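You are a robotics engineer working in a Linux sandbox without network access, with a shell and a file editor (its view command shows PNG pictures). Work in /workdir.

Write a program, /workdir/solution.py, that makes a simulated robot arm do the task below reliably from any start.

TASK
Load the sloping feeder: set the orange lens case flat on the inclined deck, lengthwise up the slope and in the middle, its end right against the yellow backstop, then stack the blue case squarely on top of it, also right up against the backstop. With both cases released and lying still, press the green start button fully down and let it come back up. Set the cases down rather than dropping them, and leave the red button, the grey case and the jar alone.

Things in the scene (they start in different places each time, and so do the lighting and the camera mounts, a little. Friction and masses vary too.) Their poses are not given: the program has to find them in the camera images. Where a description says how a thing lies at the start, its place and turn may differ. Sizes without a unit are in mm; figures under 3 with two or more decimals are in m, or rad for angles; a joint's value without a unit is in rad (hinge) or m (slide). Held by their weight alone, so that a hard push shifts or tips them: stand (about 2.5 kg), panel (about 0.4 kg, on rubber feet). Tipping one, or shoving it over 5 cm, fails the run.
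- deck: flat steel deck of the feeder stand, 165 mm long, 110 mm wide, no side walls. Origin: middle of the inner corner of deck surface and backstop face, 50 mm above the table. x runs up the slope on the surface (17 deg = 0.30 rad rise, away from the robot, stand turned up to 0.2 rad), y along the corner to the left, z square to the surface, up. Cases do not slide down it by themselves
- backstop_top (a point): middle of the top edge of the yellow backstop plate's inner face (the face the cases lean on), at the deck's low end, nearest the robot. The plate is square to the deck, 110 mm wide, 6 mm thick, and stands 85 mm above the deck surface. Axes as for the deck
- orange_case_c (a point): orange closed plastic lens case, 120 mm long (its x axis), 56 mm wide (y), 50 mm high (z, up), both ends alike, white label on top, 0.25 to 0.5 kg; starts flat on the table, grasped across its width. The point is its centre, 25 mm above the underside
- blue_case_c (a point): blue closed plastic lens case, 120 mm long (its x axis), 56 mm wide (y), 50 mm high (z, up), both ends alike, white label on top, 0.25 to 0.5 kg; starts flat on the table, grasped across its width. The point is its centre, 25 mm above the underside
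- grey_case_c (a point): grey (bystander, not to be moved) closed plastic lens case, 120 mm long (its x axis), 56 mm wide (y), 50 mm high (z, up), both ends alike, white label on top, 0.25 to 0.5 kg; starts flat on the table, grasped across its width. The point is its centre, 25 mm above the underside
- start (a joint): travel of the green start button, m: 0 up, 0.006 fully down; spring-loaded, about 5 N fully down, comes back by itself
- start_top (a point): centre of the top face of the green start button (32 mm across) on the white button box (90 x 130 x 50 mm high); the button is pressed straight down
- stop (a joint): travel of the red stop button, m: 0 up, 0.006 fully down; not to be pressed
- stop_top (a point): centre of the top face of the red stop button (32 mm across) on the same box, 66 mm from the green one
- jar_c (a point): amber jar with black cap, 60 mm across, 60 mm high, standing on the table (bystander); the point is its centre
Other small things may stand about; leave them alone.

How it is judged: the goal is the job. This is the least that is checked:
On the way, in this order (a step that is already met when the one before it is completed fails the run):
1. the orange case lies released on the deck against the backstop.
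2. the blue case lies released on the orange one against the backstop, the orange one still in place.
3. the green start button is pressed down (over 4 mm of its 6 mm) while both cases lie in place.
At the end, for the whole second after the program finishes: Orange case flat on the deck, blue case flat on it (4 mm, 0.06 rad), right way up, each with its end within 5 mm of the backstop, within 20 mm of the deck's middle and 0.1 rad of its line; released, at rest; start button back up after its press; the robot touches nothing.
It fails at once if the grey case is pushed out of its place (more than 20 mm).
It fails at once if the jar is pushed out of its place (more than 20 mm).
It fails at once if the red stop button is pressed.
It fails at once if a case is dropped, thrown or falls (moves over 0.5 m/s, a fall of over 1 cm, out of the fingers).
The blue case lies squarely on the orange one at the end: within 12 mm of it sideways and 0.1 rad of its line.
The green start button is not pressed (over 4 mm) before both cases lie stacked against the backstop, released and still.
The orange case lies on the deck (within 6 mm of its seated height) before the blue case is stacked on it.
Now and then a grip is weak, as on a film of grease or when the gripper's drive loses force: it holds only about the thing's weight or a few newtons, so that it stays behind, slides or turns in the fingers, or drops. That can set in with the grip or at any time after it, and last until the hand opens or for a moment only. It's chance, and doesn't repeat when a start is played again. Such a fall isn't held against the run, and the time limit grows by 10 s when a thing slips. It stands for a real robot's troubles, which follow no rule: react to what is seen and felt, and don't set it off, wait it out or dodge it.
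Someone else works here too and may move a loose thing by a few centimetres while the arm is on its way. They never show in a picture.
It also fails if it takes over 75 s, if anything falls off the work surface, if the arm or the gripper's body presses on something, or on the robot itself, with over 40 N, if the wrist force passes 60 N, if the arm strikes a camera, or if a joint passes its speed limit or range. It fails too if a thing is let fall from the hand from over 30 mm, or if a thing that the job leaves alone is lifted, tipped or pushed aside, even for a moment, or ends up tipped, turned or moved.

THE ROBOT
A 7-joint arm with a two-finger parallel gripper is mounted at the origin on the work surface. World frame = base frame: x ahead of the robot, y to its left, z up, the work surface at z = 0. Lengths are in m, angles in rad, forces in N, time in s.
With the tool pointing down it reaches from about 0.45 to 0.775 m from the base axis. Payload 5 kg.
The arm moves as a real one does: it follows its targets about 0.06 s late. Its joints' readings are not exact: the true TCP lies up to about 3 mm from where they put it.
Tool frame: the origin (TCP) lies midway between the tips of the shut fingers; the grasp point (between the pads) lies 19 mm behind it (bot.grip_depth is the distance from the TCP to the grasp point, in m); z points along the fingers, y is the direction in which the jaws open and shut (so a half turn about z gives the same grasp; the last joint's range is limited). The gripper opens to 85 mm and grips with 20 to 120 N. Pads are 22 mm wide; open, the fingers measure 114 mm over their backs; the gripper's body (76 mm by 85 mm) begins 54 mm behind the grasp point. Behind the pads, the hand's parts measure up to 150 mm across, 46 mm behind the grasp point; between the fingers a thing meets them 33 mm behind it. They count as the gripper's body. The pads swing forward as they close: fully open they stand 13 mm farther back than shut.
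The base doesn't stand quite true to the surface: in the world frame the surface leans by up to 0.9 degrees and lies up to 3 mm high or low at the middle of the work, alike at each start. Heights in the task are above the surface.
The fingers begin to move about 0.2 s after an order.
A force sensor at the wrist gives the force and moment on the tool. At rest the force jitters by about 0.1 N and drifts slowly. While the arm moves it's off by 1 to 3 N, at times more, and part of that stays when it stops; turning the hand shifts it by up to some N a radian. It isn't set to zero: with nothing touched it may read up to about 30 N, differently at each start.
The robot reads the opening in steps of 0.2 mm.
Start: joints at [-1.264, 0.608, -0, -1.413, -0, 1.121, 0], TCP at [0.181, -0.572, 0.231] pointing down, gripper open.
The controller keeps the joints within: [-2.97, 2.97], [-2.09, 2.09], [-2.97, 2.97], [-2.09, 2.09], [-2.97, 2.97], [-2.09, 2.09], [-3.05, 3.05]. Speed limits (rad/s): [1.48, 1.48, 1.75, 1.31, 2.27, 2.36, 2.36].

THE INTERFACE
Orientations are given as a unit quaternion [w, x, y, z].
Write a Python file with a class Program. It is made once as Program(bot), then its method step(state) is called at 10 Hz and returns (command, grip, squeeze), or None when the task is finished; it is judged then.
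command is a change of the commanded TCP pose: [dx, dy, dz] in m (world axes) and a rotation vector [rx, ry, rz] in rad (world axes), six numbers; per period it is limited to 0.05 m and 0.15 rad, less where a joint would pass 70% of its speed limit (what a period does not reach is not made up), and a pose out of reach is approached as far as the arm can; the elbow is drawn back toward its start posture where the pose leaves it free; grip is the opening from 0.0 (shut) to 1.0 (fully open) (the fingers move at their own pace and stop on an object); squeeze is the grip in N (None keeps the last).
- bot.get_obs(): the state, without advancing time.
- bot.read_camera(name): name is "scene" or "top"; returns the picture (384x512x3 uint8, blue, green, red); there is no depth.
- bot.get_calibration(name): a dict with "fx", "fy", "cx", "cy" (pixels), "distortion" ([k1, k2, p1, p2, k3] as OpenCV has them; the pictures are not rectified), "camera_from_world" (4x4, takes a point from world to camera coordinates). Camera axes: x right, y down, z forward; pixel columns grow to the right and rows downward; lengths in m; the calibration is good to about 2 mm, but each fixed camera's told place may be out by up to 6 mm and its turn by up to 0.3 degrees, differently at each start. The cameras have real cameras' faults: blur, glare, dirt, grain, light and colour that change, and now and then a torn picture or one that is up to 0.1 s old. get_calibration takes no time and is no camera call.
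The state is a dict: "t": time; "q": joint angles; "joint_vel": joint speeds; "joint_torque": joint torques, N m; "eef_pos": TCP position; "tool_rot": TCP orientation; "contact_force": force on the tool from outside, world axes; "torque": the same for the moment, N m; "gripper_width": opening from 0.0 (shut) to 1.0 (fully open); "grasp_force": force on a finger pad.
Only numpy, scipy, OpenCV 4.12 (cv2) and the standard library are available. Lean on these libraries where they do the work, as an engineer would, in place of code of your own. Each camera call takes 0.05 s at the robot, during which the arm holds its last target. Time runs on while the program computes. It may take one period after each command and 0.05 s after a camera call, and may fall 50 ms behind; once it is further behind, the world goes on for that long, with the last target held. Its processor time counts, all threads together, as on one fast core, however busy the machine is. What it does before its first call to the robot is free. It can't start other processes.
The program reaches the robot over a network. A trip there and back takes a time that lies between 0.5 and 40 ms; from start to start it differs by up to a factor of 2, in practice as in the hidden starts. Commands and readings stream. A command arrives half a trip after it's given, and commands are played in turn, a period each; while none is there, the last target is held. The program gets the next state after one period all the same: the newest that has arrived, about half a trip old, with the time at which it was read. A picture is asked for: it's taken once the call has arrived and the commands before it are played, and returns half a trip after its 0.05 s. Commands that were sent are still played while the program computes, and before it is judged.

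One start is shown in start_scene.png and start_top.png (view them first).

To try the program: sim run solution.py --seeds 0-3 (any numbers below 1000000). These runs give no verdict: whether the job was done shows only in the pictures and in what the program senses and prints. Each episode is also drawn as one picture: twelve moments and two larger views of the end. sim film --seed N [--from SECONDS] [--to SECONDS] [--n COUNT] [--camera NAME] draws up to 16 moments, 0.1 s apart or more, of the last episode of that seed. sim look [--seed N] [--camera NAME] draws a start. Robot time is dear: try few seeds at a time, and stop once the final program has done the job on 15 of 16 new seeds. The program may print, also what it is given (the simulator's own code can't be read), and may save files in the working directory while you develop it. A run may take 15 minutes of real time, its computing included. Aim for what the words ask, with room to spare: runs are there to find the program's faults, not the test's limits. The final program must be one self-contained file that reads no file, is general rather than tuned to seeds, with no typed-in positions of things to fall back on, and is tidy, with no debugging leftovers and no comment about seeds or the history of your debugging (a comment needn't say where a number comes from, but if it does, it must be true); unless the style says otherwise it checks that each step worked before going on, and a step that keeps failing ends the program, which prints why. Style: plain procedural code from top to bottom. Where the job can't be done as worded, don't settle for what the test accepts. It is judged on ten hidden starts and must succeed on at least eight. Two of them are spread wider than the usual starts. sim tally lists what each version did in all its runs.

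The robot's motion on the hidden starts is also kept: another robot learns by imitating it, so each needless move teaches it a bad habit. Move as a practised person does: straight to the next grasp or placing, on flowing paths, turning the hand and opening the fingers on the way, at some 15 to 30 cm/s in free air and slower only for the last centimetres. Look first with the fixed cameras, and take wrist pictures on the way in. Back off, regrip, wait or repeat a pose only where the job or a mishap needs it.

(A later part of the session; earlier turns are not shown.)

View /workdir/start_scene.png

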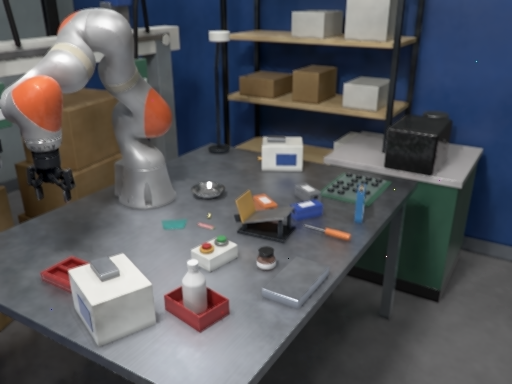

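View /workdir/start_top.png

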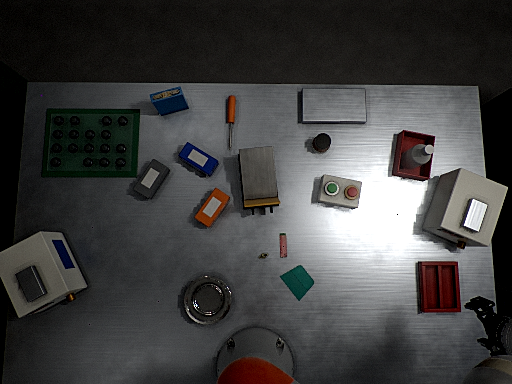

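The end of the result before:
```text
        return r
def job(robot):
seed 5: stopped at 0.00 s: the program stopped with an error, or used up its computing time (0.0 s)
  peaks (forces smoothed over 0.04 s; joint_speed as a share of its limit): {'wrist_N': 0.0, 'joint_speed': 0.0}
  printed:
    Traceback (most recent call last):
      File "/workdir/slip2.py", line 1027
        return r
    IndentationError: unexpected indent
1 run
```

```bash
cd /workdir; (cat dev.py; tail -8 slip.py) > slip2.py; python3 -m py_compile slip2.py && python3 -m pyflakes solution.py 2>/dev/null; sim run slip2.py --seeds 5
```

```text
seed 5: ran (7.62 s, 0.4 s of it while the program computed)
  peaks (forces smoothed over 0.04 s; joint_speed as a share of its limit): {'wrist_N': 54.26, 'joint_speed': 0.34}
  printed:
    0.2 find_deck yellow [ 541. -111.  -75.] m 0.93 vis 1.00
    0.2 survey yellow [-1.  2.] m 0.97 vis 1.00
    0.2 survey orange [  0.   0. -11.] m 0.96 vis 1.00
    0.2 survey blue [ -1.   1. -94.] m 0.95 vis 1.00
    0.2 find_button green [-1.  1.] m 0.98 vis 1.00
    {'top': array([-0.6,  1.7,  0. ]), 'scene': array([-0.6, -1.6, -2.2])}
    4.3 confirm_case orange [  5.   7. 122.] m 0.96 vis 0.80
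    4.4 confirm_case orange [  6.   7. 131.] m 0.95 vis 0.78
    4.4 confirm_case orange [  7.   7. 143.] m 0.93 vis 0.73
    0.0136 [-1.9 -0.   8.9] 23.5 0.0555
    0.0135 [-4.2 -0.6 16.7] 24.4 0.0555
    0.0135 [-5.2 -1.  22.3] 25.1 0.0555
    0.0134 [-6.6 -1.2 28.6] 25.7 0.0555
    0.0134 [-7.7 -1.4 34.5] 26.4 0.0555
    0.0134 [-9.2 -2.  40.8] 27.1 0.0555
    0.0133 [-10.5  -2.2  47. ] 27.8 0.0555
    0.0133 [-11.7  -2.4  53.2] 28.5 0.0555
    saved 11
seed 5 drawn, picture: /workdir/pics/film_12_5.png
1 run
```

```bash
cd /workdir; cat > e5.py <<'E'
exec(open('ed.py').read())
rep("SQUEEZE = 20.0  # light, so that a case slides in the pads before a contact gets hard","SQUEEZE = 25.0")
rep("height = pitch = 0.0","height, pitch = min(height, 0.0), 0.0")
rep("(0.010, 0.005) if as_planned else (0.014, 0.010)","(0.010, 0.008) if as_planned else (0.014, 0.013)")
rep('''    at_backstop = False
    for _ in range(0 if short else 5):
        force = yield from creep(robot, -upslope, 0.032, 0.011, TOUCH_FORCE)
        if force is None or force @ normal < 0.7 * force @ upslope + 1.0:
            at_backstop = force is not None
            break
        yield command(robot, shifted(robot.target, 0.002 * normal))
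    seated = (yield from creep(robot, -normal, 0.025, CREEP_SPEED, SEAT_FORCE)) is not None
''','''    at_backstop = not short and (yield from feel_for_backstop(robot, upslope, normal))
    seated = (yield from creep(robot, -normal, 0.025, CREEP_SPEED, SEAT_FORCE)) is not None
''')
rep("def set_down(",'''def feel_for_backstop(robot, upslope, normal):
    """Slide the held case down the slope, sinking a little at first. Returns whether the backstop was felt."""
    force = yield from creep(robot, -0.92 * upslope - 0.39 * normal, 0.0108, 0.012, TOUCH_FORCE)
    if force is None:
        force = yield from creep(robot, -upslope, 0.02, 0.012, TOUCH_FORCE)
    for _ in range(4):
        if force is None:
            break
        if force @ normal < 0.7 * force @ upslope + 1.0:
            return True
        yield command(robot, shifted(robot.target, 0.002 * normal))  # it met its seat first
        force = yield from creep(robot, -upslope, 0.02, 0.012, TOUCH_FORCE)
    return False


def set_down(''')
rep("    if not (at_backstop and seated and as_planned):","    if not (at_backstop and seated):")
save()
E
python3 e5.py; sh mkdev.sh; sim run dev.py --seeds 4-9 | grep -v -e survey -e find_deck -e find_button -e check_deck
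```

```text
seed 4: ran (26.44 s, 0.42 s of it while the program computed)
  peaks (forces smoothed over 0.04 s; joint_speed as a share of its limit): {'wrist_N': 20.32, 'joint_speed': 0.54}
  printed:
    {'top': array([-0.2,  2.8,  0. ]), 'scene': array([-0.1,  3.4,  6.5])}
    4.0 confirm_case orange [  1.   4. -62.] m 0.81 vis 1.00
    4.0 confirm_case orange [  1.   3. -33.] m 0.89 vis 0.98
    7.4 measure_grip orange [-16.   0. -23.] m 0.96 vis 0.65
    8.3 creep [-0.8  0.1 -0.6] went 3.9 [-0.2  0.2  7.5]
    9.1 creep [-0.9  0.2 -0.3] went 6.4 [ 4.  -0.7  2.9]
    9.6 creep [ 0.3 -0.  -1. ] went 1.9 [-4.9  0.8  9.9]
    10.0 check_stack orange [-10.  -1.  41.] m 0.97 vis 0.70
    13.3 confirm_case blue [ 2. 10. 73.] m 0.89 vis 1.00
    13.3 confirm_case blue [ -3.  10. 105.] m 0.80 vis 1.00
    17.6 measure_grip blue [-15.   7.  82.] m 0.95 vis 0.67
    18.9 creep [-0.8  0.1 -0.6] went 10.8 None
    19.2 creep [-0.9  0.2 -0.3] went 1.4 [ 6.  -0.3  3.7]
    20.1 creep [ 0.3 -0.  -1. ] went 4.1 [-10.4   3.3  22.6]
    20.5 check_stack orange [-10.  -1.  25.] m 0.97 vis 0.67
    20.5 check_stack blue [-5.  6.  6.] m 0.95 vis 0.72
    22.3 press_start green [ 2. -2.] m 0.99 vis 1.00
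    both cases are loaded and the start button has been pressed
    done at 24.8
    FINAL blue gap,y,yaw [ 0.8 -4.5 -1.8] 0.94 1.00
    saved 14
seed 5: ran (27.9 s, 0.45 s of it while the program computed)
  peaks (forces smoothed over 0.04 s; joint_speed as a share of its limit): {'wrist_N': 13.7, 'joint_speed': 0.54}
  printed:
    {'top': array([-0.6,  1.7,  0. ]), 'scene': array([-0.6, -1.6, -2.2])}
    4.3 confirm_case orange [  5.   7. 122.] m 0.96 vis 0.80
    4.4 confirm_case orange [  6.   7. 131.] m 0.95 vis 0.78
    4.4 confirm_case orange [  7.   7. 143.] m 0.93 vis 0.73
    the case slipped out of the fingers; trying again
    6.4 confirm_case orange [  5.   7. 122.] m 0.96 vis 0.80
    6.5 confirm_case orange [  4.  10. 129.] m 0.92 vis 0.73
    6.5 confirm_case orange [  5.  10. 148.] m 0.89 vis 0.64
    10.4 measure_grip orange [-14.   6.   2.] m 0.93 vis 0.68
    11.7 creep [-0.8  0.1 -0.6] went 10.8 None
    12.2 creep [-1.   0.1 -0.3] went 3.9 [ 4.7 -0.2  2.9]
    13.0 creep [ 0.3 -0.  -1. ] went 3.7 [-8.4  1.8 16.1]
    13.4 check_stack orange [ -6.   2. -64.] m 0.92 vis 0.70
    15.8 confirm_case blue [-6. 10. 97.] m 0.96 vis 0.99
    15.8 confirm_case blue [-6. 10. 96.] m 0.97 vis 0.95
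    19.4 measure_grip blue [-5. 13. 71.] m 0.94 vis 0.70
    20.7 creep [-0.8  0.1 -0.6] went 9.0 [ 3.3 -0.6  3.1]
    21.7 creep [ 0.3 -0.  -1. ] went 4.9 [-9.5  1.2 19.8]
    22.0 check_stack orange [ -4.   2. -62.] m 0.96 vis 0.70
    22.0 check_stack blue [-2. 11. 46.] m 0.88 vis 0.70
    23.9 press_start green [-4.  1.] m 0.96 vis 1.00
    both cases are loaded and the start button has been pressed
    done at 26.3
    FINAL blue gap,y,yaw [  2.6  -2.9 -14.9] 0.94 1.00
    saved 15
seed 6: ran (27.38 s, 0.4 s of it while the program computed)
  peaks (forces smoothed over 0.04 s; joint_speed as a share of its limit): {'wrist_N': 20.35, 'joint_speed': 0.54}
  printed:
    {'top': array([-0.4, -3.2,  0. ]), 'scene': array([-1.1, -0. ,  1.2])}
    3.9 confirm_case orange [ 2.  3. 44.] m 0.94 vis 1.00
    4.0 confirm_case orange [ 0.  2. 39.] m 0.92 vis 0.96
    7.4 measure_grip orange [-11.   0. -35.] m 0.92 vis 0.63
    8.7 creep [-0.8  0.  -0.6] went 10.8 None
    9.3 creep [-1.   0.  -0.3] went 5.1 [4.9 0.6 2.9]
    10.7 creep [ 0.3 -0.  -1. ] went 7.1 [-7.8  2.9 23.4]
    11.0 check_stack orange [-6.  3. -9.] m 0.96 vis 0.71
    14.4 confirm_case blue [-2. -2. 26.] m 0.95 vis 1.00
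    14.5 confirm_case blue [-2. -3. 38.] m 0.95 vis 0.97
    14.5 confirm_case blue [  -3.   -2. -175.] m 0.94 vis 0.94
    18.8 measure_grip blue [ 0.  6. 55.] m 0.97 vis 0.65
    20.2 creep [-0.8  0.  -0.6] went 10.8 None
    20.5 creep [-1.   0.  -0.3] went 1.2 [5.5 0.8 4.3]
    21.2 creep [ 0.3 -0.  -1. ] went 3.1 [-9.6  2.4 21.7]
    21.5 check_stack orange [ -4.   1. -26.] m 0.98 vis 0.67
    21.5 check_stack blue [ 0.  9. -4.] m 0.93 vis 0.73
    23.3 press_start green [0. 1.] m 0.96 vis 1.00
    both cases are loaded and the start button has been pressed
    done at 25.8
    FINAL blue gap,y,yaw [-0.7 -0.6  6.7] 0.91 1.00
    saved 13
seed 7: ran (25.9 s, 0.47 s of it while the program computed)
  peaks (forces smoothed over 0.04 s; joint_speed as a share of its limit): {'wrist_N': 21.23, 'joint_speed': 0.56}
  printed:
    {'top': array([ 0.3, -3.3,  0. ]), 'scene': array([3. , 4. , 4.2])}
    5.4 confirm_case orange [  2.  -5. -54.] m 0.92 vis 1.00
    5.4 confirm_case orange [  2.  -7. -92.] m 0.92 vis 0.97
    5.4 confirm_case orange [  4.  -6. 286.] m 0.91 vis 0.94
    9.1 measure_grip orange [-3.  5. 30.] m 0.98 vis 0.69
    10.5 creep [-0.8  0.1 -0.6] went 10.8 None
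    10.7 creep [-1.   0.1 -0.3] went 0.4 [ 2.3 -0.5  3.2]
    11.5 creep [ 0.3 -0.  -1. ] went 3.5 [-10.4   1.7  24.4]
    11.9 check_stack orange [ 1.  2. 43.] m 0.94 vis 0.70
    14.0 confirm_case blue [ -1.  -4. -70.] m 0.94 vis 1.00
    14.1 confirm_case blue [  -1.   -3. -114.] m 0.94 vis 0.97
    17.1 measure_grip blue [ -1.   7. 116.] m 0.97 vis 0.71
    18.6 creep [-0.8  0.1 -0.6] went 9.1 [ 7.4 -0.9  6.2]
    19.5 creep [ 0.3 -0.  -1. ] went 4.2 [-11.7   1.5  20.2]
    19.9 check_stack orange [-0. -1. 50.] m 0.95 vis 0.70
    19.9 check_stack blue [ 3.  9. 31.] m 0.94 vis 0.72
    21.8 press_start green [-2. -0.] m 0.98 vis 1.00
    both cases are loaded and the start button has been pressed
    done at 24.3
    FINAL blue gap,y,yaw [ 0.3  0.4 -1.5] 0.97 1.00
    saved 12
seed 8: ran (29.89 s, 0.61 s of it while the program computed)
  peaks (forces smoothed over 0.04 s; joint_speed as a share of its limit): {'wrist_N': 21.82, 'joint_speed': 0.53}; upsets: ['orange_case was moved 16 mm at 3.8 s']
  printed:
    {'top': array([0.6, 1.3, 0. ]), 'scene': array([ 8.9,  1.4, -8.5])}
    4.6 confirm_case orange [-2.  2. 27.] m 0.91 vis 1.00
    4.7 confirm_case orange [  9. -12.   5.] m 0.93 vis 1.00
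    4.8 confirm_case orange [-19. -16. -91.] m 0.41 vis 1.00
    the orange case is no longer where it was; trying again
    7.0 find_case_again orange [   0.   -2. -132.] m 0.95 vis 1.00
    7.0 find_case_again orange [  -0.   -3. -133.] m 0.99 vis 1.00
    9.0 confirm_case orange [1. 2. 7.] m 0.93 vis 1.00
    9.1 confirm_case orange [-1.  2. 14.] m 0.93 vis 1.00
    12.4 measure_grip orange [-11.   5. -26.] m 0.98 vis 0.68
    13.8 creep [-0.8 -0.1 -0.6] went 10.8 None
    14.0 creep [-0.9 -0.1 -0.3] went -0.3 [6.1 2.5 4.4]
    14.7 creep [ 0.3  0.  -1. ] went 3.0 [-7.8  2.1 19.7]
    15.1 check_stack orange [-5.  1. -4.] m 0.98 vis 0.69
    17.5 confirm_case blue [ -4.  -6. 113.] m 0.94 vis 0.94
    17.5 confirm_case blue [ -4.  -5. 116.] m 0.94 vis 0.92
    20.9 measure_grip blue [-2.  4.  9.] m 0.96 vis 0.70
    22.4 creep [-0.8 -0.1 -0.6] went 9.7 [4.7 0.6 4.3]
    23.2 creep [ 0.3  0.  -1. ] went 3.7 [-8.1 -0.1 18.8]
    23.6 check_stack orange [ -5.  -1. -15.] m 0.99 vis 0.69
    23.6 check_stack blue [ -1.   9. -10.] m 0.95 vis 0.70
    25.8 press_start green [-3.  6.] m 0.98 vis 1.00
    both cases are loaded and the start button has been pressed
    done at 28.3
    FINAL blue gap,y,yaw [ 0.  -4.9 -6.9] 0.92 1.00
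    saved 17
seed 9: ran (25.47 s, 0.43 s of it while the program computed)
  peaks (forces smoothed over 0.04 s; joint_speed as a share of its limit): {'wrist_N': 22.89, 'joint_speed': 0.58}; upsets: ['orange_case was moved 22 mm at 3.2 s']
  printed:
    {'top': array([4.8, 1.8, 0. ]), 'scene': array([-3. ,  0.3,  4.3])}
    4.1 confirm_case orange [ 10.  -5. -96.] m 0.97 vis 0.61
    4.2 confirm_case orange [  21.   14. -109.] m 0.96 vis 0.58
    4.2 confirm_case orange [  21.   14. -109.] m 0.96 vis 0.57
    4.2 confirm_case orange [  23.   13. -113.] m 0.97 vis 0.53
    the orange case has been moved by 22 mm; following it
    5.9 creep [-0. -0. -1.] went 6.4 None
    8.5 measure_grip orange [ -6.   7. -24.] m 0.96 vis 0.67
    9.9 creep [-0.8 -0.1 -0.6] went 9.4 [6.7 0.6 5.9]
    10.7 creep [ 0.3  0.  -1. ] went 3.5 [-10.7   1.8  24.4]
    11.1 check_stack orange [-4.  4.  5.] m 0.96 vis 0.69
    13.5 confirm_case blue [ 15.   8. 102.] m 0.95 vis 1.00
    13.6 confirm_case blue [ 15.   8. 102.] m 0.95 vis 1.00
    17.0 measure_grip blue [ 1. 10. 44.] m 0.93 vis 0.69
    18.4 creep [-0.8 -0.1 -0.6] went 10.8 None
    18.6 creep [-0.9 -0.1 -0.3] went -0.3 [7.2 1.9 6. ]
    19.2 creep [ 0.3  0.  -1. ] went 2.5 [-9.9 -0.8 18.3]
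    19.6 check_stack orange [ -3.   3. -28.] m 0.97 vis 0.68
    19.6 check_stack blue [ 1. 12. 44.] m 0.91 vis 0.72
    21.4 press_start green [ 1. -1.] m 0.96 vis 1.00
    both cases are loaded and the start button has been pressed
    done at 23.9
    FINAL blue gap,y,yaw [ 1.1 -1.1 -9.6] 0.95 1.00
    saved 16
seed 4 drawn, picture: /workdir/pics/film_18_4.png
seed 5 drawn, picture: /workdir/pics/film_18_5.png
seed 6 drawn, picture: /workdir/pics/film_18_6.png
seed 7 drawn, picture: /workdir/pics/film_18_7.png
seed 8 drawn, picture: /workdir/pics/film_18_8.png
seed 9 drawn, picture: /workdir/pics/film_18_9.png
6 run
```

```bash
cd /workdir; sim tally | tail -2; python3 tr.py 14 4.7 5.3; python3 tr.py 14 7.2 10.1; python3 tr.py 15 4.9 7.6;  python3 - <<'E'
import pickle,cv2,numpy as np
D=pickle.load(open('data/run017.pkl','rb'))
r=[np.hstack([cv2.resize(D['pics'][i][1][0][120:300,150:390],None,fx=4,fy=4) for i in (2,3)])]
t=[]
for n in range(12,18):
    D=pickle.load(open('data/run%03d.pkl'%n,'rb')); a=np.median(D['pics'][0][1],0); b=D['final'][0]
    t.append(np.vstack([cv2.resize(x[90:250,150:350].astype('u1'),(320,256)) for x in(a,b)]))
cv2.imwrite('v0.png',np.vstack(r+[np.hstack(t)]))
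E
```

View /workdir/v0.png

```text
version 8, dev.py: 6 runs, on seeds 4-9; peak wrist force 23 N, highest fall 1 mm, largest shift of a thing to be left alone 0 mm
The program as it stands hasn't run.
4.73 [515.5  45.7  13.5] next [515.6  45.8  13.6] F [ 0.6  0.2 -0.1] M [ 1.5 -1.3 -8.6] w 74.1/0 g 0.0
4.83 [515.7  45.9  13.7] next [515.6  45.8  13.6] F [1.7 1.9 2.1] M [ 45.4 -29.6  -9.3] w 60.0/0 g 1.1
4.93 [515.8  45.8  13.8] next [515.6  45.8  18.3] F [0.9 0.7 5.6] M [13.4 -6.  -8.6] w 55.4/0 g 26.9
5.03 [515.4  45.7  15.6] next [515.6  45.8  26.6] F [ 0.3  0.4 -5.6] M [ 1.7 -0.5 -7.7] w 55.4/0 g 27.8
5.13 [515.3  45.7  21.9] next [515.6  45.8  42.7] F [ 0.7  0.7 -5.3] M [ 2.1 -0.6 -8.5] w 55.4/0 g 27.8
5.23 [515.3  45.7  33.6] next [515.6  45.8  65.1] F [ 1.1 -0.6 -6.7] M [ 0.5 -2.4 -7.9] w 55.4/0 g 27.6
7.23 [ 591.5 -220.6  124.3] next [ 591.9 -220.7  116.2] F [ 0.4 -0.2 -5.2] M [ 14.8  63.6 -15.9] w 55.4/0 g 27.4
7.33 [ 591.4 -220.5  117.5] next [ 592.  -220.7  114.1] F [ 1.3  0.3 -5.2] M [ 14.9  64.4 -16.1] w 55.4/0 g 27.4
7.50 [ 591.7 -220.7  115. ] next [ 592.4 -220.8  108.4] F [ 0.4  0.  -4.3] M [ 13.   60.2 -16.3] w 55.2/0 g 30.6
7.60 [ 592.1 -220.7  111.4] next [ 592.9 -220.9  102.4] F [ 0.9  0.3 -3.8] M [ 12.8  58.9 -17. ] w 55.2/0 g 30.6
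7.70 [ 592.4 -220.8  105.5] next [ 593.1 -220.9   99.6] F [ 1.2  0.2 -4.4] M [ 12.6  62.3 -14.7] w 55.2/0 g 30.6
7.80 [ 592.6 -220.8  100.8] next [ 592.2 -220.8   98.8] F [ 1.4  0.1 -5.3] M [ 14.3  61.  -14.5] w 55.2/0 g 30.6
7.90 [ 592.4 -220.7   98.9] next [ 591.3 -220.6   98. ] F [ 1.5  0.6 -4.9] M [ 13.8  60.9 -15.9] w 55.2/0 g 30.6
8.00 [ 591.5 -220.6   98.2] next [ 590.4 -220.4   97.2] F [ 0.9  0.7 -4.6] M [ 15.2  59.9 -15.6] w 55.2/0 g 30.6
8.10 [ 590.6 -220.5   97.5] next [ 589.4 -220.3   96.5] F [ 0.6  0.1 -2.4] M [  8.6  34.8 -16.2] w 55.2/0 g 30.9
8.20 [ 590.  -220.4   96.9] next [ 590.1 -220.4   97.1] F [0.7 0.4 2. ] M [  0.1 -12.  -16.8] w 55.2/0 g 31.3
8.30 [ 589.8 -220.4   96.9] next [ 589.6 -220.3   99. ] F [-2.7  1.5  3.8] M [ 10.8  43.  -16.7] w 55.2/0 g 31.6
8.40 [ 589.7 -220.3   97.8] next [ 588.4 -220.1   98.6] F [ 0.8  0.5 -5. ] M [ 14.6  59.8 -16.2] w 55.2/0 g 30.7
8.50 [ 588.9 -220.2   98.7] next [ 587.3 -219.9   98.3] F [ 0.4  0.3 -4.6] M [ 14.1  60.5 -16.7] w 55.2/0 g 30.7
8.60 [ 587.7 -220.    98.3] next [ 586.2 -219.7   97.9] F [ 0.7 -0.3 -5.1] M [ 13.1  61.2 -15.6] w 55.2/0 g 30.7
8.70 [ 586.5 -219.7   97.9] next [ 585.  -219.5   97.6] F [ 1.  -0.2 -4.8] M [ 12.4  60.  -17.2] w 55.2/0 g 30.7
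8.80 [ 585.4 -219.6   97.5] next [ 583.9 -219.3   97.2] F [ 1.1 -0.2 -4.6] M [ 13.1  59.8 -15.9] w 55.2/0 g 30.7
8.90 [ 584.3 -219.4   97.2] next [ 582.8 -219.2   96.9] F [ 1.1 -0.1 -4.4] M [ 10.2  60.4 -16.1] w 55.2/0 g 30.7
9.00 [ 583.3 -219.2   96.9] next [ 583.5 -219.3   97.1] F [ 4.9 -0.5 -2.6] M [  5.4 -34.   -7.4] w 55.2/0 g 30.7
9.10 [ 583.3 -219.2   97. ] next [ 583.7 -219.3   96.5] F [ 3.7 -0.5 -3.6] M [  5.7  -8.5 -10.7] w 55.2/0 g 30.7
9.20 [ 583.6 -219.2   96.7] next [ 583.8 -219.3   95.9] F [ 2.1 -0.2 -3.2] M [  5.   25.5 -12.3] w 55.2/0 g 30.6
9.30 [ 583.7 -219.3   96.2] next [ 584.  -219.4   95.4] F [ 2.3 -0.5 -3.5] M [  2.8  23.6 -12.4] w 55.2/0 g 30.7
9.40 [ 583.9 -219.3   95.6] next [ 584.2 -219.4   94.8] F [ 2.2 -0.4 -3.5] M [  4.9  22.  -14.3] w 55.2/0 g 30.7
9.50 [ 584.  -219.3   95. ] next [ 584.  -219.4   95.3] F [-4.   0.9  4.4] M [ 15.1  61.6 -12.9] w 55.2/0 g 31.7
9.60 [ 584.  -219.4   95. ] next [ 584.  -219.4   95.3] F [-3.   0.9  4. ] M [ 12.8  41.6 -13.2] w 55.2/85 g 31.9
9.70 [ 584.  -219.4   95.2] next [ 584.  -219.4   95.3] F [ 0.3  0.1 -0.5] M [  6.4  29.3 -15.6] w 55.2/85 g 31.2
9.80 [ 584.  -219.4   95.2] next [ 584.  -219.4   95.3] F [ 0.5 -0.1 -0.5] M [  3.2  24.5 -16. ] w 55.2/85 g 31.2
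9.90 [ 584.  -219.4   95.3] next [ 584.  -219.4   98.8] F [ 0.7 -0.4  0.2] M [  6.8  34.9 -17.4] w 67.0/85 g 0.0
10.07 [ 583.9 -219.3   96.8] next [ 584.  -219.4  108.9] F [ 0.4 -0.3 -0.4] M [  8.6  35.2 -16.7] w 84.9/85 g 0.0
4.91 [577.9 115.3  21.6] next [578.  115.3  13.5] F [-0.   0.6 -1.3] M [ 1.1  1.2 -8. ] w 85.0/0 g 0.0
5.01 [577.8 115.3  15. ] next [578.  115.3  13.5] F [ 0.1  0.1 -0.3] M [ 3.5 -0.9 -8.4] w 85.0/0 g 0.0
5.11 [577.8 115.3  13.4] next [578.  115.3  13.5] F [0.5 0.3 0.1] M [ 4.1 -1.8 -8.1] w 74.1/0 g 0.0
5.21 [577.9 115.3  13.5] next [578.  115.3  13.5] F [0.4 0.1 0.5] M [ 3.8 -3.  -8.6] w 60.0/0 g 0.0
5.31 [578.1 115.3  13.6] next [578.  115.3  17.6] F [0.6 0.1 3.1] M [  9.2 -12.5  -8.3] w 55.4/0 g 27.8
5.41 [577.8 115.3  15.2] next [578.  115.3  27.2] F [ 0.8  0.3 -3.9] M [ 1.5 -0.5 -9. ] w 55.4/0 g 27.2
5.51 [577.7 115.2  21.8] next [578.  115.3  44.1] F [-0.2 -0.4 -2.7] M [ -2.6   3.7 -10.5] w 55.4/0 g 26.9
5.61 [577.7 115.2  34.6] next [578.  115.3  67.9] F [ 0.6 -0.  -3.8] M [-0.6  4.8 -9.6] w 55.1/0 g 26.9
5.71 [577.9 115.3  54.8] next [578.  115.3  92.6] F [-0.1 -0.4  0.3] M [ -2.9   2.1 -11.5] w 47.8/0 g 0.0
5.81 [578.  115.3  79.1] next [578.  115.3  95.4] F [ 0.5 -0.8  1.4] M [ -1.1  -2.9 -11.1] w 32.2/0 g 0.0
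5.91 [578.6 115.4  94.5] next [578.  115.3  99.8] F [0.3 0.1 2.3] M [ 3.1 -1.7 -8.1] w 16.4/0 g 0.0
6.01 [578.  115.3  97.6] next [578.  115.3  98.4] F [ 0.4 -0.1 -0.5] M [ 3.1 -0.1 -7.8] w 0.9/0 g 0.0
6.11 [578.2 115.3  99.3] next [578.  115.3  91.1] F [ 0.7 -0.4  0.2] M [  1.   -2.9 -11. ] w 0.0/0 g 0.0
6.21 [578.2 115.3  95.3] next [578.  115.3  80. ] F [ 0.3 -0.3  0.5] M [ 1.7 -1.2 -8.4] w 0.0/85 g 0.0
6.31 [578.1 115.3  86.2] next [578.  115.3  73.5] F [-0.4 -0.  -0.1] M [ 1.2 -1.8 -7.7] w 0.0/85 g 0.0
6.41 [577.9 115.3  76.9] next [578.  115.3  73.5] F [ 0.4 -0.2 -0.5] M [ 2.6  1.4 -7.5] w 0.0/85 g 0.0
6.62 [578.  115.3  73.5] next [578.  115.3  73.5] F [ 0.8 -0.1  0.2] M [ 1.7 -2.6 -9.3] w 29.5/85 g 0.0
6.72 [578.  115.3  73.5] next [578.  115.3  73.5] F [ 0.6 -0.3  0.1] M [ 2.2 -3.1 -9.8] w 44.3/85 g 0.0
6.83 [578.  115.3  73.5] next [578.  115.3  73.5] F [ 0.7 -0.2 -0. ] M [ 0.3 -3.6 -9.3] w 58.9/85 g 0.0
6.92 [578.  115.3  73.5] next [578.  115.3  73.5] F [ 0.8 -0.2  0. ] M [ 0.8 -4.3 -8.7] w 73.1/85 g 0.0
7.03 [578.  115.3  73.5] next [578.  115.3  66.6] F [ 0.8 -0.3  0.1] M [  0.9  -2.7 -11.1] w 84.7/85 g 0.0
7.12 [578.2 115.3  70.5] next [578.  115.3  53.9] F [ 0.1 -0.7  1. ] M [  0.4  -2.1 -11.1] w 85.0/85 g 0.0
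7.22 [578.2 115.3  60.9] next [578.  115.3  39.8] F [ 0.3 -0.5  0.7] M [ 2.2 -0.9 -9.2] w 85.0/85 g 0.0
7.33 [578.1 115.3  47.5] next [578.  115.3  25.9] F [ 0.2 -0.2  1. ] M [ 0.2  0.5 -9.6] w 85.0/85 g 0.0
7.42 [578.  115.3  33.4] next [578.  115.3  16.7] F [ 0.2 -0.9  0.7] M [ 1.7 -1.5 -9. ] w 85.0/0 g 0.0
7.53 [577.9 115.3  21.6] next [578.  115.3  13.5] F [-0.1 -0.5  0.1] M [ 1.3 -0.9 -9.1] w 85.0/0 g 0.0
```

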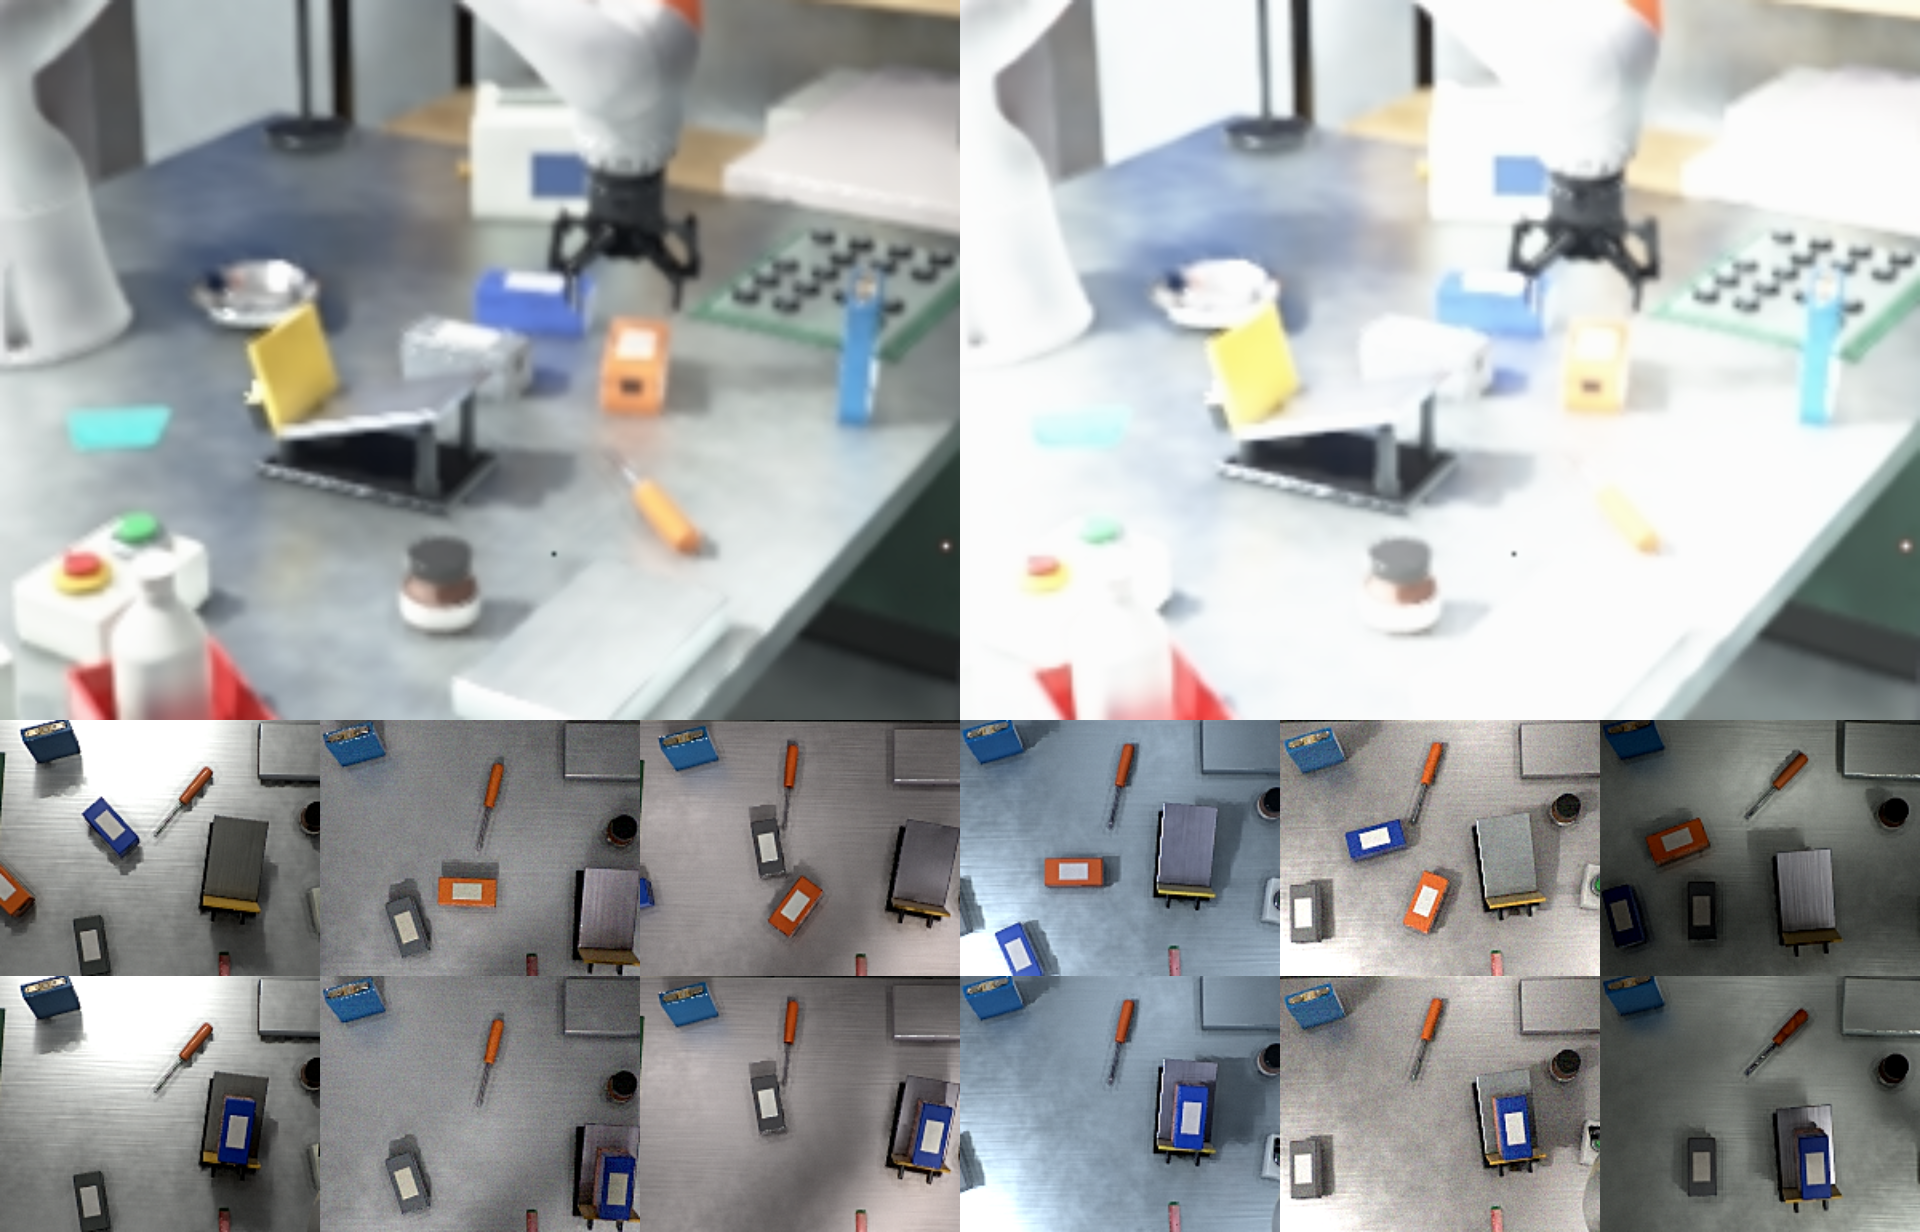

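```bash
cd /workdir; cat > e6.py <<'E'
exec(open('ed.py').read())
rep('''top, scene = look(robot, "top", 3), look(robot, "scene")
    robot.camera_shift["top"]''','''top, scene = look(robot, "top", 3), look(robot, "scene", 3)
    robot.camera_shift["top"]''')
rep('''look(robot, "top", 3), look(robot, "scene")
    return top''','''look(robot, "top", 3), look(robot, "scene", 3)
    return top''')
rep('''        robot.held = None
        raise Mishap("the case slipped''','''        robot.held, robot.opening = None, FULL_OPENING
        raise Mishap("the case slipped''')
func("confirm_case",'''
def confirm_case(robot, world, colour):
    """Compare the scene camera's view of a case with its view when the case's pose was last known.

    Returns the case's shift, or None if it has turned or gone, and whether it plainly lies where it did.
    """
    place, boxes = slid(world[colour]), obstacles(world, (colour,))
    before, match_before, in_sight_before = fit([robot.reference], colour, CASE_SHAPE, place, (0, 0, 0), boxes)
    shifts = []
    for _ in range(PICTURE_TRIES):
        p, match, in_sight = track(look(robot, "scene"), colour, CASE_SHAPE, place, boxes, np.linspace(-0.4, 0.4, 3))
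        shift, turn = (p - before)[:2], (p - before)[2]
        if min(in_sight, in_sight_before) < 0.25 or match_before < 0.6:
            return np.zeros(2), False
        if np.hypot(*shift) < 0.008 and match > match_before - 0.25:
            return np.zeros(2), in_sight > 0.4
        if min(match, match_before) > 0.75 and min(in_sight, in_sight_before) > 0.4 and abs(turn) < 0.2:
            if any(np.hypot(*(shift - other)) < 0.006 for other in shifts):
                return shift, False
            shifts.append(shift)
    return None, False
''')
rep("MAX_MISHAPS = 4","MAX_MISHAPS = 5\nPICTURE_TRIES = 4  # now and then a picture is torn or badly exposed")
rep('''    for _ in range(2):
        scene = look(robot, "scene")
        expected = tool_pose(robot.state) @ robot.held
        p, match, _ = track(scene, colour, CASE_SHAPE, slipped(expected), [], np.linspace(-0.9, 0.9, 7))
        along, height, pitch = p - [0, 0.004, 0]  # the picture lags the descending hand
        as_planned = match > 0.7 and height > -0.006 and abs(pitch) < 0.15
        if as_planned:
            height, pitch = min(height, 0.0), 0.0
            break
    if match > 0.7:
        along -= np.clip(along / 2, -0.005, 0.005)  # a small reading is half noise
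        robot.held = slipped(robot.held)((along, height, pitch))
''','''    readings, as_planned = [], False
    for _ in range(PICTURE_TRIES):
        scene = look(robot, "scene")
        expected = tool_pose(robot.state) @ robot.held
        p, match, _ = track(scene, colour, CASE_SHAPE, slipped(expected), [], np.linspace(-0.9, 0.9, 7))
        if match > 0.75:
            readings.append(p - [0, 0.004, 0])  # the picture lags the descending hand
            as_planned = readings[-1][1] > -0.006 and abs(readings[-1][2]) < 0.15
            if as_planned or len(readings) == 2:
                break
    if readings:
        along, height, pitch = readings[-1]
        along -= np.clip(along / 2, -0.005, 0.005)  # a small reading is half noise
        robot.held = slipped(robot.held)((along, min(height, 0.0), 0.0) if as_planned else (along, height, pitch))
''')
rep('''    for _ in range(2):
        scene = look(robot, "scene")
        good''','''    for _ in range(PICTURE_TRIES):
        scene = look(robot, "scene")
        good''')
rep('''opening=None, periods_ahead=0):
    """Move along a path; the fingers are sent to the given opening so many periods before its end."""''','''opening=None, periods_ahead=0, grip=None):
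    """Move along a path; the fingers are sent to the given opening so many periods before its end.

    If the pad force strays from a given grip, the move stops short and False is returned.
    """''')
rep('''        passed.append(target)
''','''        if grip is not None and abs(robot.state["grasp_force"] - grip) > 1.5:
            return False
        passed.append(target)
    return True
''')
a=s.index("    as_planned = measure_grip(robot"); b=s.index("    at_backstop = not short")
s=s[:a]+'''    for _ in range(3):
        grip = robot.state["grasp_force"]
        as_planned = measure_grip(robot, world, colour)
        if not as_planned:
            print(f"the {colour} case does not sit as grasped; going in with more room")
        yield from catch_up(robot)
        # A hand that would meet the backstop first sets the case down short of it, to be grasped anew.
        short = next((gap for gap in np.arange(0, 0.05, 0.005)
                      if clearance(over_seat(gap, 0), hand, [(world["deck"], *PLATE_BOX)]) > 0.004), 0.05)
        gap, height = (0.010, 0.008) if as_planned else (0.014, 0.013)
        if (yield from follow(robot, line(robot.target, over_seat(short + gap, height)), 0.08, 0.0, 0.01, grip=grip)):
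            break
        print("the grip has faltered; looking again")
'''+s[b:]
rep("loaded, margin, unsure = 0, 0.028, False","loaded, margin, unsure = 0, 0.032, False")
rep("0.01, margin - 0.005)","0.01, margin - 0.009)")
rep("if room < 0:","if room < -0.006:")
a=s.index("    # Where a finger might land"); b=s.index("    yield from follow(robot, line(robot.target, grasp), 0.15")
s=s[:a]+'''    # If the case's place is in doubt, the tips feel their way past its top; in a tight spot, all the way down.
    tight = clearance(grasp, hand_points(opening), obstacles(world, (colour,))) < 0.006 or opening < 0.075
    if tight or not sure:
        _, (_, _, tip) = hand_boxes(opening)[1]
        height = CASE[2] - GRASP_HEIGHT + tip + 0.011 * abs(held[0, 2]) + 0.003
        yield from follow(robot, line(robot.target, shifted(grasp, height * normal)), 0.1, 0.04, 0.01)
        if (yield from creep(robot, -normal, height - 0.002 if tight else 0.006, 0.008, TOUCH_FORCE)) is not None:
            raise Mishap(f"the hand met something at the {colour} case")
'''+s[b:]
save()
E
python3 e6.py; cat > t9.py <<'E'
exec(open('off.py').read().split('W={}')[0])
W=pickle.load(open('data/worlds.pkl','rb')); rng=np.random.default_rng(0); out=[]
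for i,w0 in W.items():
  for k in range(4):
    w=dict(w0); a=rng.uniform(0,6.3); w['orange']=shifted(w['orange'],rng.uniform(.015,.03)*np.array([np.cos(a),np.sin(a),0]))
    if clearance(w['orange'],edge_points(-CASE/2,CASE/2),obstacles(w,('orange',)))<.005: continue
    r=Program(B(0)).robot
    try: g,op,h=choose_grasp(r,w,'orange',0); out.append(clearance(g,hand_points(op),obstacles(w,('orange',))))
    except Failure: out.append(-1)
out=np.array(out);print(len(out),[(t,(out<t).sum()) for t in(-.5,0,.003,.006,.01)])
E
python3 t9.py; sh mkdev.sh; cat > mkdrop.sh <<'E'
cat dev.py > drop.py; cat >> drop.py <<'F'
_PP=Program
class Program(_PP):
    n=0; grasps=0; was=False
    def step(s,st):
        r=_PP.step(s,st)
        if r is None: return r
        if not hasattr(s,'which'):
            g=np.random.default_rng(int(abs(st['contact_force'][0])*1e3)); s.which=1+g.integers(2); s.when=g.integers(7,22); print('PLAN drop grasp',s.which,'after',s.when)
        h=s.robot.held is not None
        if h and not s.was: s.grasps+=1; s.n=0
        s.was=h; s.n+=1
        if h and s.grasps==s.which and s.n>=s.when-2: return r[0],1.0,r[2]
        return r
F
E
sh mkdrop.sh; sim run drop.py --seeds 10-13 | grep -v -e survey -e find_deck -e find_button -e check_deck
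```

```text
397 [(-0.5, np.int64(0)), (0, np.int64(2)), (0.003, np.int64(3)), (0.006, np.int64(5)), (0.01, np.int64(10))]
seed 10: ran (37.94 s, 0.62 s of it while the program computed)
  peaks (forces smoothed over 0.04 s; joint_speed as a share of its limit): {'wrist_N': 19.77, 'joint_speed': 0.58}
  printed:
    {'top': array([ 0.8, -1.3,  0. ]), 'scene': array([5.8, 4.1, 1.1])}
    PLAN drop grasp 2 after 15
    4.6 confirm_case orange [  8.  -2. -28.] m 0.97 vis 0.78
    4.6 confirm_case orange [  9.  -2. -36.] m 0.96 vis 0.72
    4.6 confirm_case orange [  12.   -5. -115.] m 0.95 vis 0.71
    7.7 measure_grip orange [ -7.   5. -24.] m 0.97 vis 0.68
    9.1 creep [-0.8  0.1 -0.6] went 10.8 None
    9.3 creep [-0.9  0.1 -0.3] went 0.4 [ 3.7 -0.5  2.2]
    10.1 creep [ 0.3 -0.  -1. ] went 3.7 [-8.4  0.8 15.1]
    10.5 check_stack orange [-3.  3. 29.] m 0.98 vis 0.69
    12.9 confirm_case blue [   3.    9. -212.] m 0.92 vis 1.00
    12.9 confirm_case blue [  -1.    0. -166.] m 0.95 vis 0.97
    13.0 confirm_case blue [  -1.    1. -167.] m 0.95 vis 0.97
    the blue case has been moved by 9 mm; following it
    14.6 creep [-0. -0. -1.] went 6.4 None
    the case slipped out of the fingers; trying again
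    19.4 find_case_again blue [ -1.   0. -79.] m 0.92 vis 0.98
    19.4 find_case_again blue [  -2.   -0. -110.] m 0.98 vis 0.99
    19.4 find_case_again orange [  3.   2. 104.] m 0.93 vis 1.00
    19.4 find_case_again orange [  2.   2. 109.] m 0.91 vis 1.00
    22.0 confirm_case blue [ 0.  7. 45.] m 0.91 vis 0.11
    22.0 confirm_case blue [0. 0. 0.] m 0.00 vis 0.07
    26.4 creep [-0. -0. -1.] went 32.0 None
    28.6 measure_grip blue [ 1.  8. -5.] m 0.95 vis 0.51
    30.0 creep [-0.8  0.1 -0.6] went 8.2 [ 5.9 -0.7  4.7]
    31.0 creep [ 0.3 -0.  -1. ] went 4.5 [-8.7  0.6 21.5]
    31.4 check_stack orange [-2.  2.  6.] m 0.98 vis 0.67
    31.4 check_stack blue [  4.  10. -18.] m 0.93 vis 0.54
    33.9 press_start green [ 3. -4.] m 0.97 vis 1.00
    both cases are loaded and the start button has been pressed
    done at 36.3
    FINAL blue gap,y,yaw [ 1.5 -0.8 -7.5] 0.97 1.00
    saved 19
seed 11: ran (27.77 s, 0.92 s of it while the program computed)
  peaks (forces smoothed over 0.04 s; joint_speed as a share of its limit): {'wrist_N': 17.16, 'joint_speed': 0.56}
  printed:
    the feeder is not to be seen; trying again
    {'top': array([0., 0., 0.]), 'scene': array([-0.2, -0.2, -0.1])}
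    PLAN drop grasp 2 after 12
    5.1 confirm_case orange [  1.   5. -55.] m 0.90 vis 0.90
    5.1 confirm_case orange [  2.   5. -18.] m 0.95 vis 0.87
    8.6 measure_grip orange [-16.   1. -38.] m 0.93 vis 0.62
    9.9 creep [-0.8  0.1 -0.6] went 10.8 None
    10.9 creep [-0.9  0.2 -0.3] went 10.0 [ 4.8 -0.9  4.3]
    12.5 creep [ 0.3 -0.1 -1. ] went 8.5 [-4.7  2.3 19. ]
    12.8 check_stack orange [-13.  -2.  16.] m 0.97 vis 0.66
    15.0 confirm_case blue [-10.  -0.  35.] m 0.83 vis 1.00
    15.1 confirm_case blue [-3.  4. 18.] m 0.94 vis 0.97
    15.1 confirm_case blue [-3.  4. 16.] m 0.94 vis 0.97
    the blue case has been moved by 9 mm; following it
    16.6 creep [-0. -0. -1.] went 6.4 None
    the case slipped out of the fingers; trying again
    21.1 find_case_again blue [ -4.  -1. -70.] m 0.67 vis 1.00
    the blue case is not to be seen lying flat, right way up; trying again
    22.8 find_case_again blue [ -2.  -1. -62.] m 0.71 vis 1.00
    the blue case is not to be seen lying flat, right way up; trying again
    24.6 find_case_again blue [ -2.  -1. -64.] m 0.71 vis 1.00
    the blue case is not to be seen lying flat, right way up; trying again
    26.3 find_case_again blue [ -4.  -1. -65.] m 0.66 vis 1.00
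    stopped: too many mishaps, the last: the blue case is not to be seen lying flat, right way up
    saved 18
seed 12: ran (38.9 s, 0.81 s of it while the program computed)
  peaks (forces smoothed over 0.04 s; joint_speed as a share of its limit): {'wrist_N': 28.61, 'joint_speed': 0.41}
  printed:
    {'top': array([1. , 3.2, 0. ]), 'scene': array([ 6.3, -0.6, -8.4])}
    PLAN drop grasp 2 after 11
    4.8 confirm_case orange [ -5.   3. -97.] m 0.93 vis 0.57
    4.8 confirm_case orange [ -2.   4. -83.] m 0.95 vis 0.54
    7.9 measure_grip orange [-2. -3. 14.] m 0.97 vis 0.62
    8.0 measure_grip orange [-2. -4. 18.] m 0.96 vis 0.62
    the orange case does not sit as grasped; going in with more room
    9.2 creep [-0.8  0.1 -0.6] went 10.8 None
    9.8 creep [-0.9  0.1 -0.3] went 4.7 [6.3 0.5 4.2]
    11.8 creep [ 0.3 -0.  -1. ] went 11.4 [-1.6  0.2 14.6]
    12.2 check_stack orange [ -2.  -1. -27.] m 0.98 vis 0.75
    14.6 confirm_case blue [ -5.   2. 219.] m 0.94 vis 1.00
    14.7 confirm_case blue [   1.  -10. -151.] m 0.87 vis 0.97
    14.7 confirm_case blue [   1.  -10. -153.] m 0.87 vis 0.95
    14.8 confirm_case blue [   1.  -10. -157.] m 0.87 vis 0.95
    14.9 confirm_case blue [   1.  -10. -153.] m 0.87 vis 0.95
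    the blue case is no longer where it was; trying again
    17.1 find_case_again blue [  -2.   -1. -129.] m 0.91 vis 1.00
    17.1 find_case_again blue [  -2.   -1. -126.] m 0.98 vis 0.58
    18.9 confirm_case blue [   1.   -9. -123.] m 0.87 vis 1.00
    19.0 confirm_case blue [   1.  -10. -148.] m 0.87 vis 0.97
    19.0 confirm_case blue [  -2.   -9. -298.] m 0.84 vis 0.94
    the case slipped out of the fingers; trying again
    24.1 find_case_again blue [-0. -1. 41.] m 0.95 vis 1.00
    24.1 find_case_again blue [ 0. -1. 43.] m 0.96 vis 1.00
    24.1 find_case_again orange [  -1.   -0. -145.] m 0.97 vis 1.00
    24.1 find_case_again orange [  -1.   -0. -145.] m 0.98 vis 1.00
    26.8 confirm_case blue [-3. -2.  9.] m 0.94 vis 0.93
    26.9 confirm_case blue [ -4.  -1. -18.] m 0.94 vis 0.88
    26.9 confirm_case blue [  -5.   -2. -229.] m 0.93 vis 0.84
    29.8 measure_grip blue [-5.  4. 51.] m 0.98 vis 0.65
    31.2 creep [-0.8  0.1 -0.6] went 10.8 None
    31.5 creep [-0.9  0.1 -0.3] went 1.6 [ 4.1 -0.4  3.7]
    32.2 creep [ 0.3 -0.  -1. ] went 2.9 [-10.1  -0.1  29.3]
    32.6 check_stack orange [ -2.  -2. -19.] m 0.99 vis 0.68
    32.6 check_stack blue [-2.  9. 27.] m 0.96 vis 0.72
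    34.9 press_start green [-1. -1.] m 0.98 vis 1.00
    both cases are loaded and the start button has been pressed
    done at 37.3
    FINAL blue gap,y,yaw [-0.7 -0.5 -4.7] 0.96 1.00
    saved 21
seed 13: ran (31.71 s, 0.57 s of it while the program computed)
  peaks (forces smoothed over 0.04 s; joint_speed as a share of its limit): {'wrist_N': 14.45, 'joint_speed': 0.59}; upsets: ['orange_case was moved 32 mm at 3.3 s']
  printed:
    {'top': array([2.2, 2.4, 0. ]), 'scene': array([-0.2, -1.7, -3. ])}
    PLAN drop grasp 2 after 17
    4.5 confirm_case orange [  5.   0. -46.] m 0.97 vis 0.87
    4.5 confirm_case orange [   6.   19. -238.] m 0.85 vis 0.87
    4.5 confirm_case orange [  0.  33. -32.] m 0.97 vis 0.46
    4.6 confirm_case orange [   6.   14. -262.] m 0.83 vis 0.86
    4.6 confirm_case orange [ -0.  33. -33.] m 0.97 vis 0.45
    the orange case has been moved by 33 mm; following it
    6.3 creep [-0. -0. -1.] went 6.4 None
    9.2 measure_grip orange [ -1.  -3. -58.] m 0.98 vis 0.69
    9.3 measure_grip orange [ -1.  -2. -61.] m 0.98 vis 0.69
    the orange case does not sit as grasped; going in with more room
    10.6 creep [-0.8  0.1 -0.6] went 10.8 None
    11.2 creep [-1.   0.1 -0.3] went 4.7 [4.9 0.3 3.2]
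    12.3 creep [ 0.3 -0.  -1. ] went 5.4 [-4.9  0.9 10.1]
    12.7 check_stack orange [-3.  2. -6.] m 0.97 vis 0.77
    14.5 confirm_case blue [-10.   5. -66.] m 0.94 vis 0.89
    14.5 confirm_case blue [  -9.    4. -109.] m 0.94 vis 0.84
    14.5 confirm_case blue [ -12.    8. -247.] m 0.94 vis 0.83
    the case slipped out of the fingers; trying again
    19.4 find_case_again blue [ 2. -1. 43.] m 0.90 vis 1.00
    19.4 find_case_again blue [ 2. -1. 57.] m 0.97 vis 1.00
    21.2 confirm_case blue [ 25. -21. -83.] m 0.94 vis 1.00
    21.2 confirm_case blue [ 25. -20. -75.] m 0.94 vis 1.00
    21.2 confirm_case blue [ 27. -22. -92.] m 0.95 vis 1.00
    23.0 measure_grip blue [-0.  8. 56.] m 0.97 vis 0.69
    24.5 creep [-0.8  0.1 -0.6] went 9.1 [ 6.4 -0.7 13.5]
    24.8 creep [-1.   0.1 -0.3] went -0.0 [ 5.9 -0.9  2.2]
    25.3 creep [ 0.3 -0.  -1. ] went 1.8 [-8.3  0.5 18.4]
    25.7 check_stack orange [ -2.   1. -12.] m 0.98 vis 0.70
    25.7 check_stack blue [-1. 12. 35.] m 0.94 vis 0.76
    27.6 press_start green [-5.  6.] m 0.98 vis 1.00
    both cases are loaded and the start button has been pressed
    done at 30.1
    FINAL blue gap,y,yaw [ 0.3 -0.9 -2. ] 0.96 1.00
    saved 20
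seed 10 drawn, picture: /workdir/pics/film_22_10.png
seed 11 drawn, picture: /workdir/pics/film_22_11.png
seed 12 drawn, picture: /workdir/pics/film_22_12.png
seed 13 drawn, picture: /workdir/pics/film_22_13.png
4 run
```

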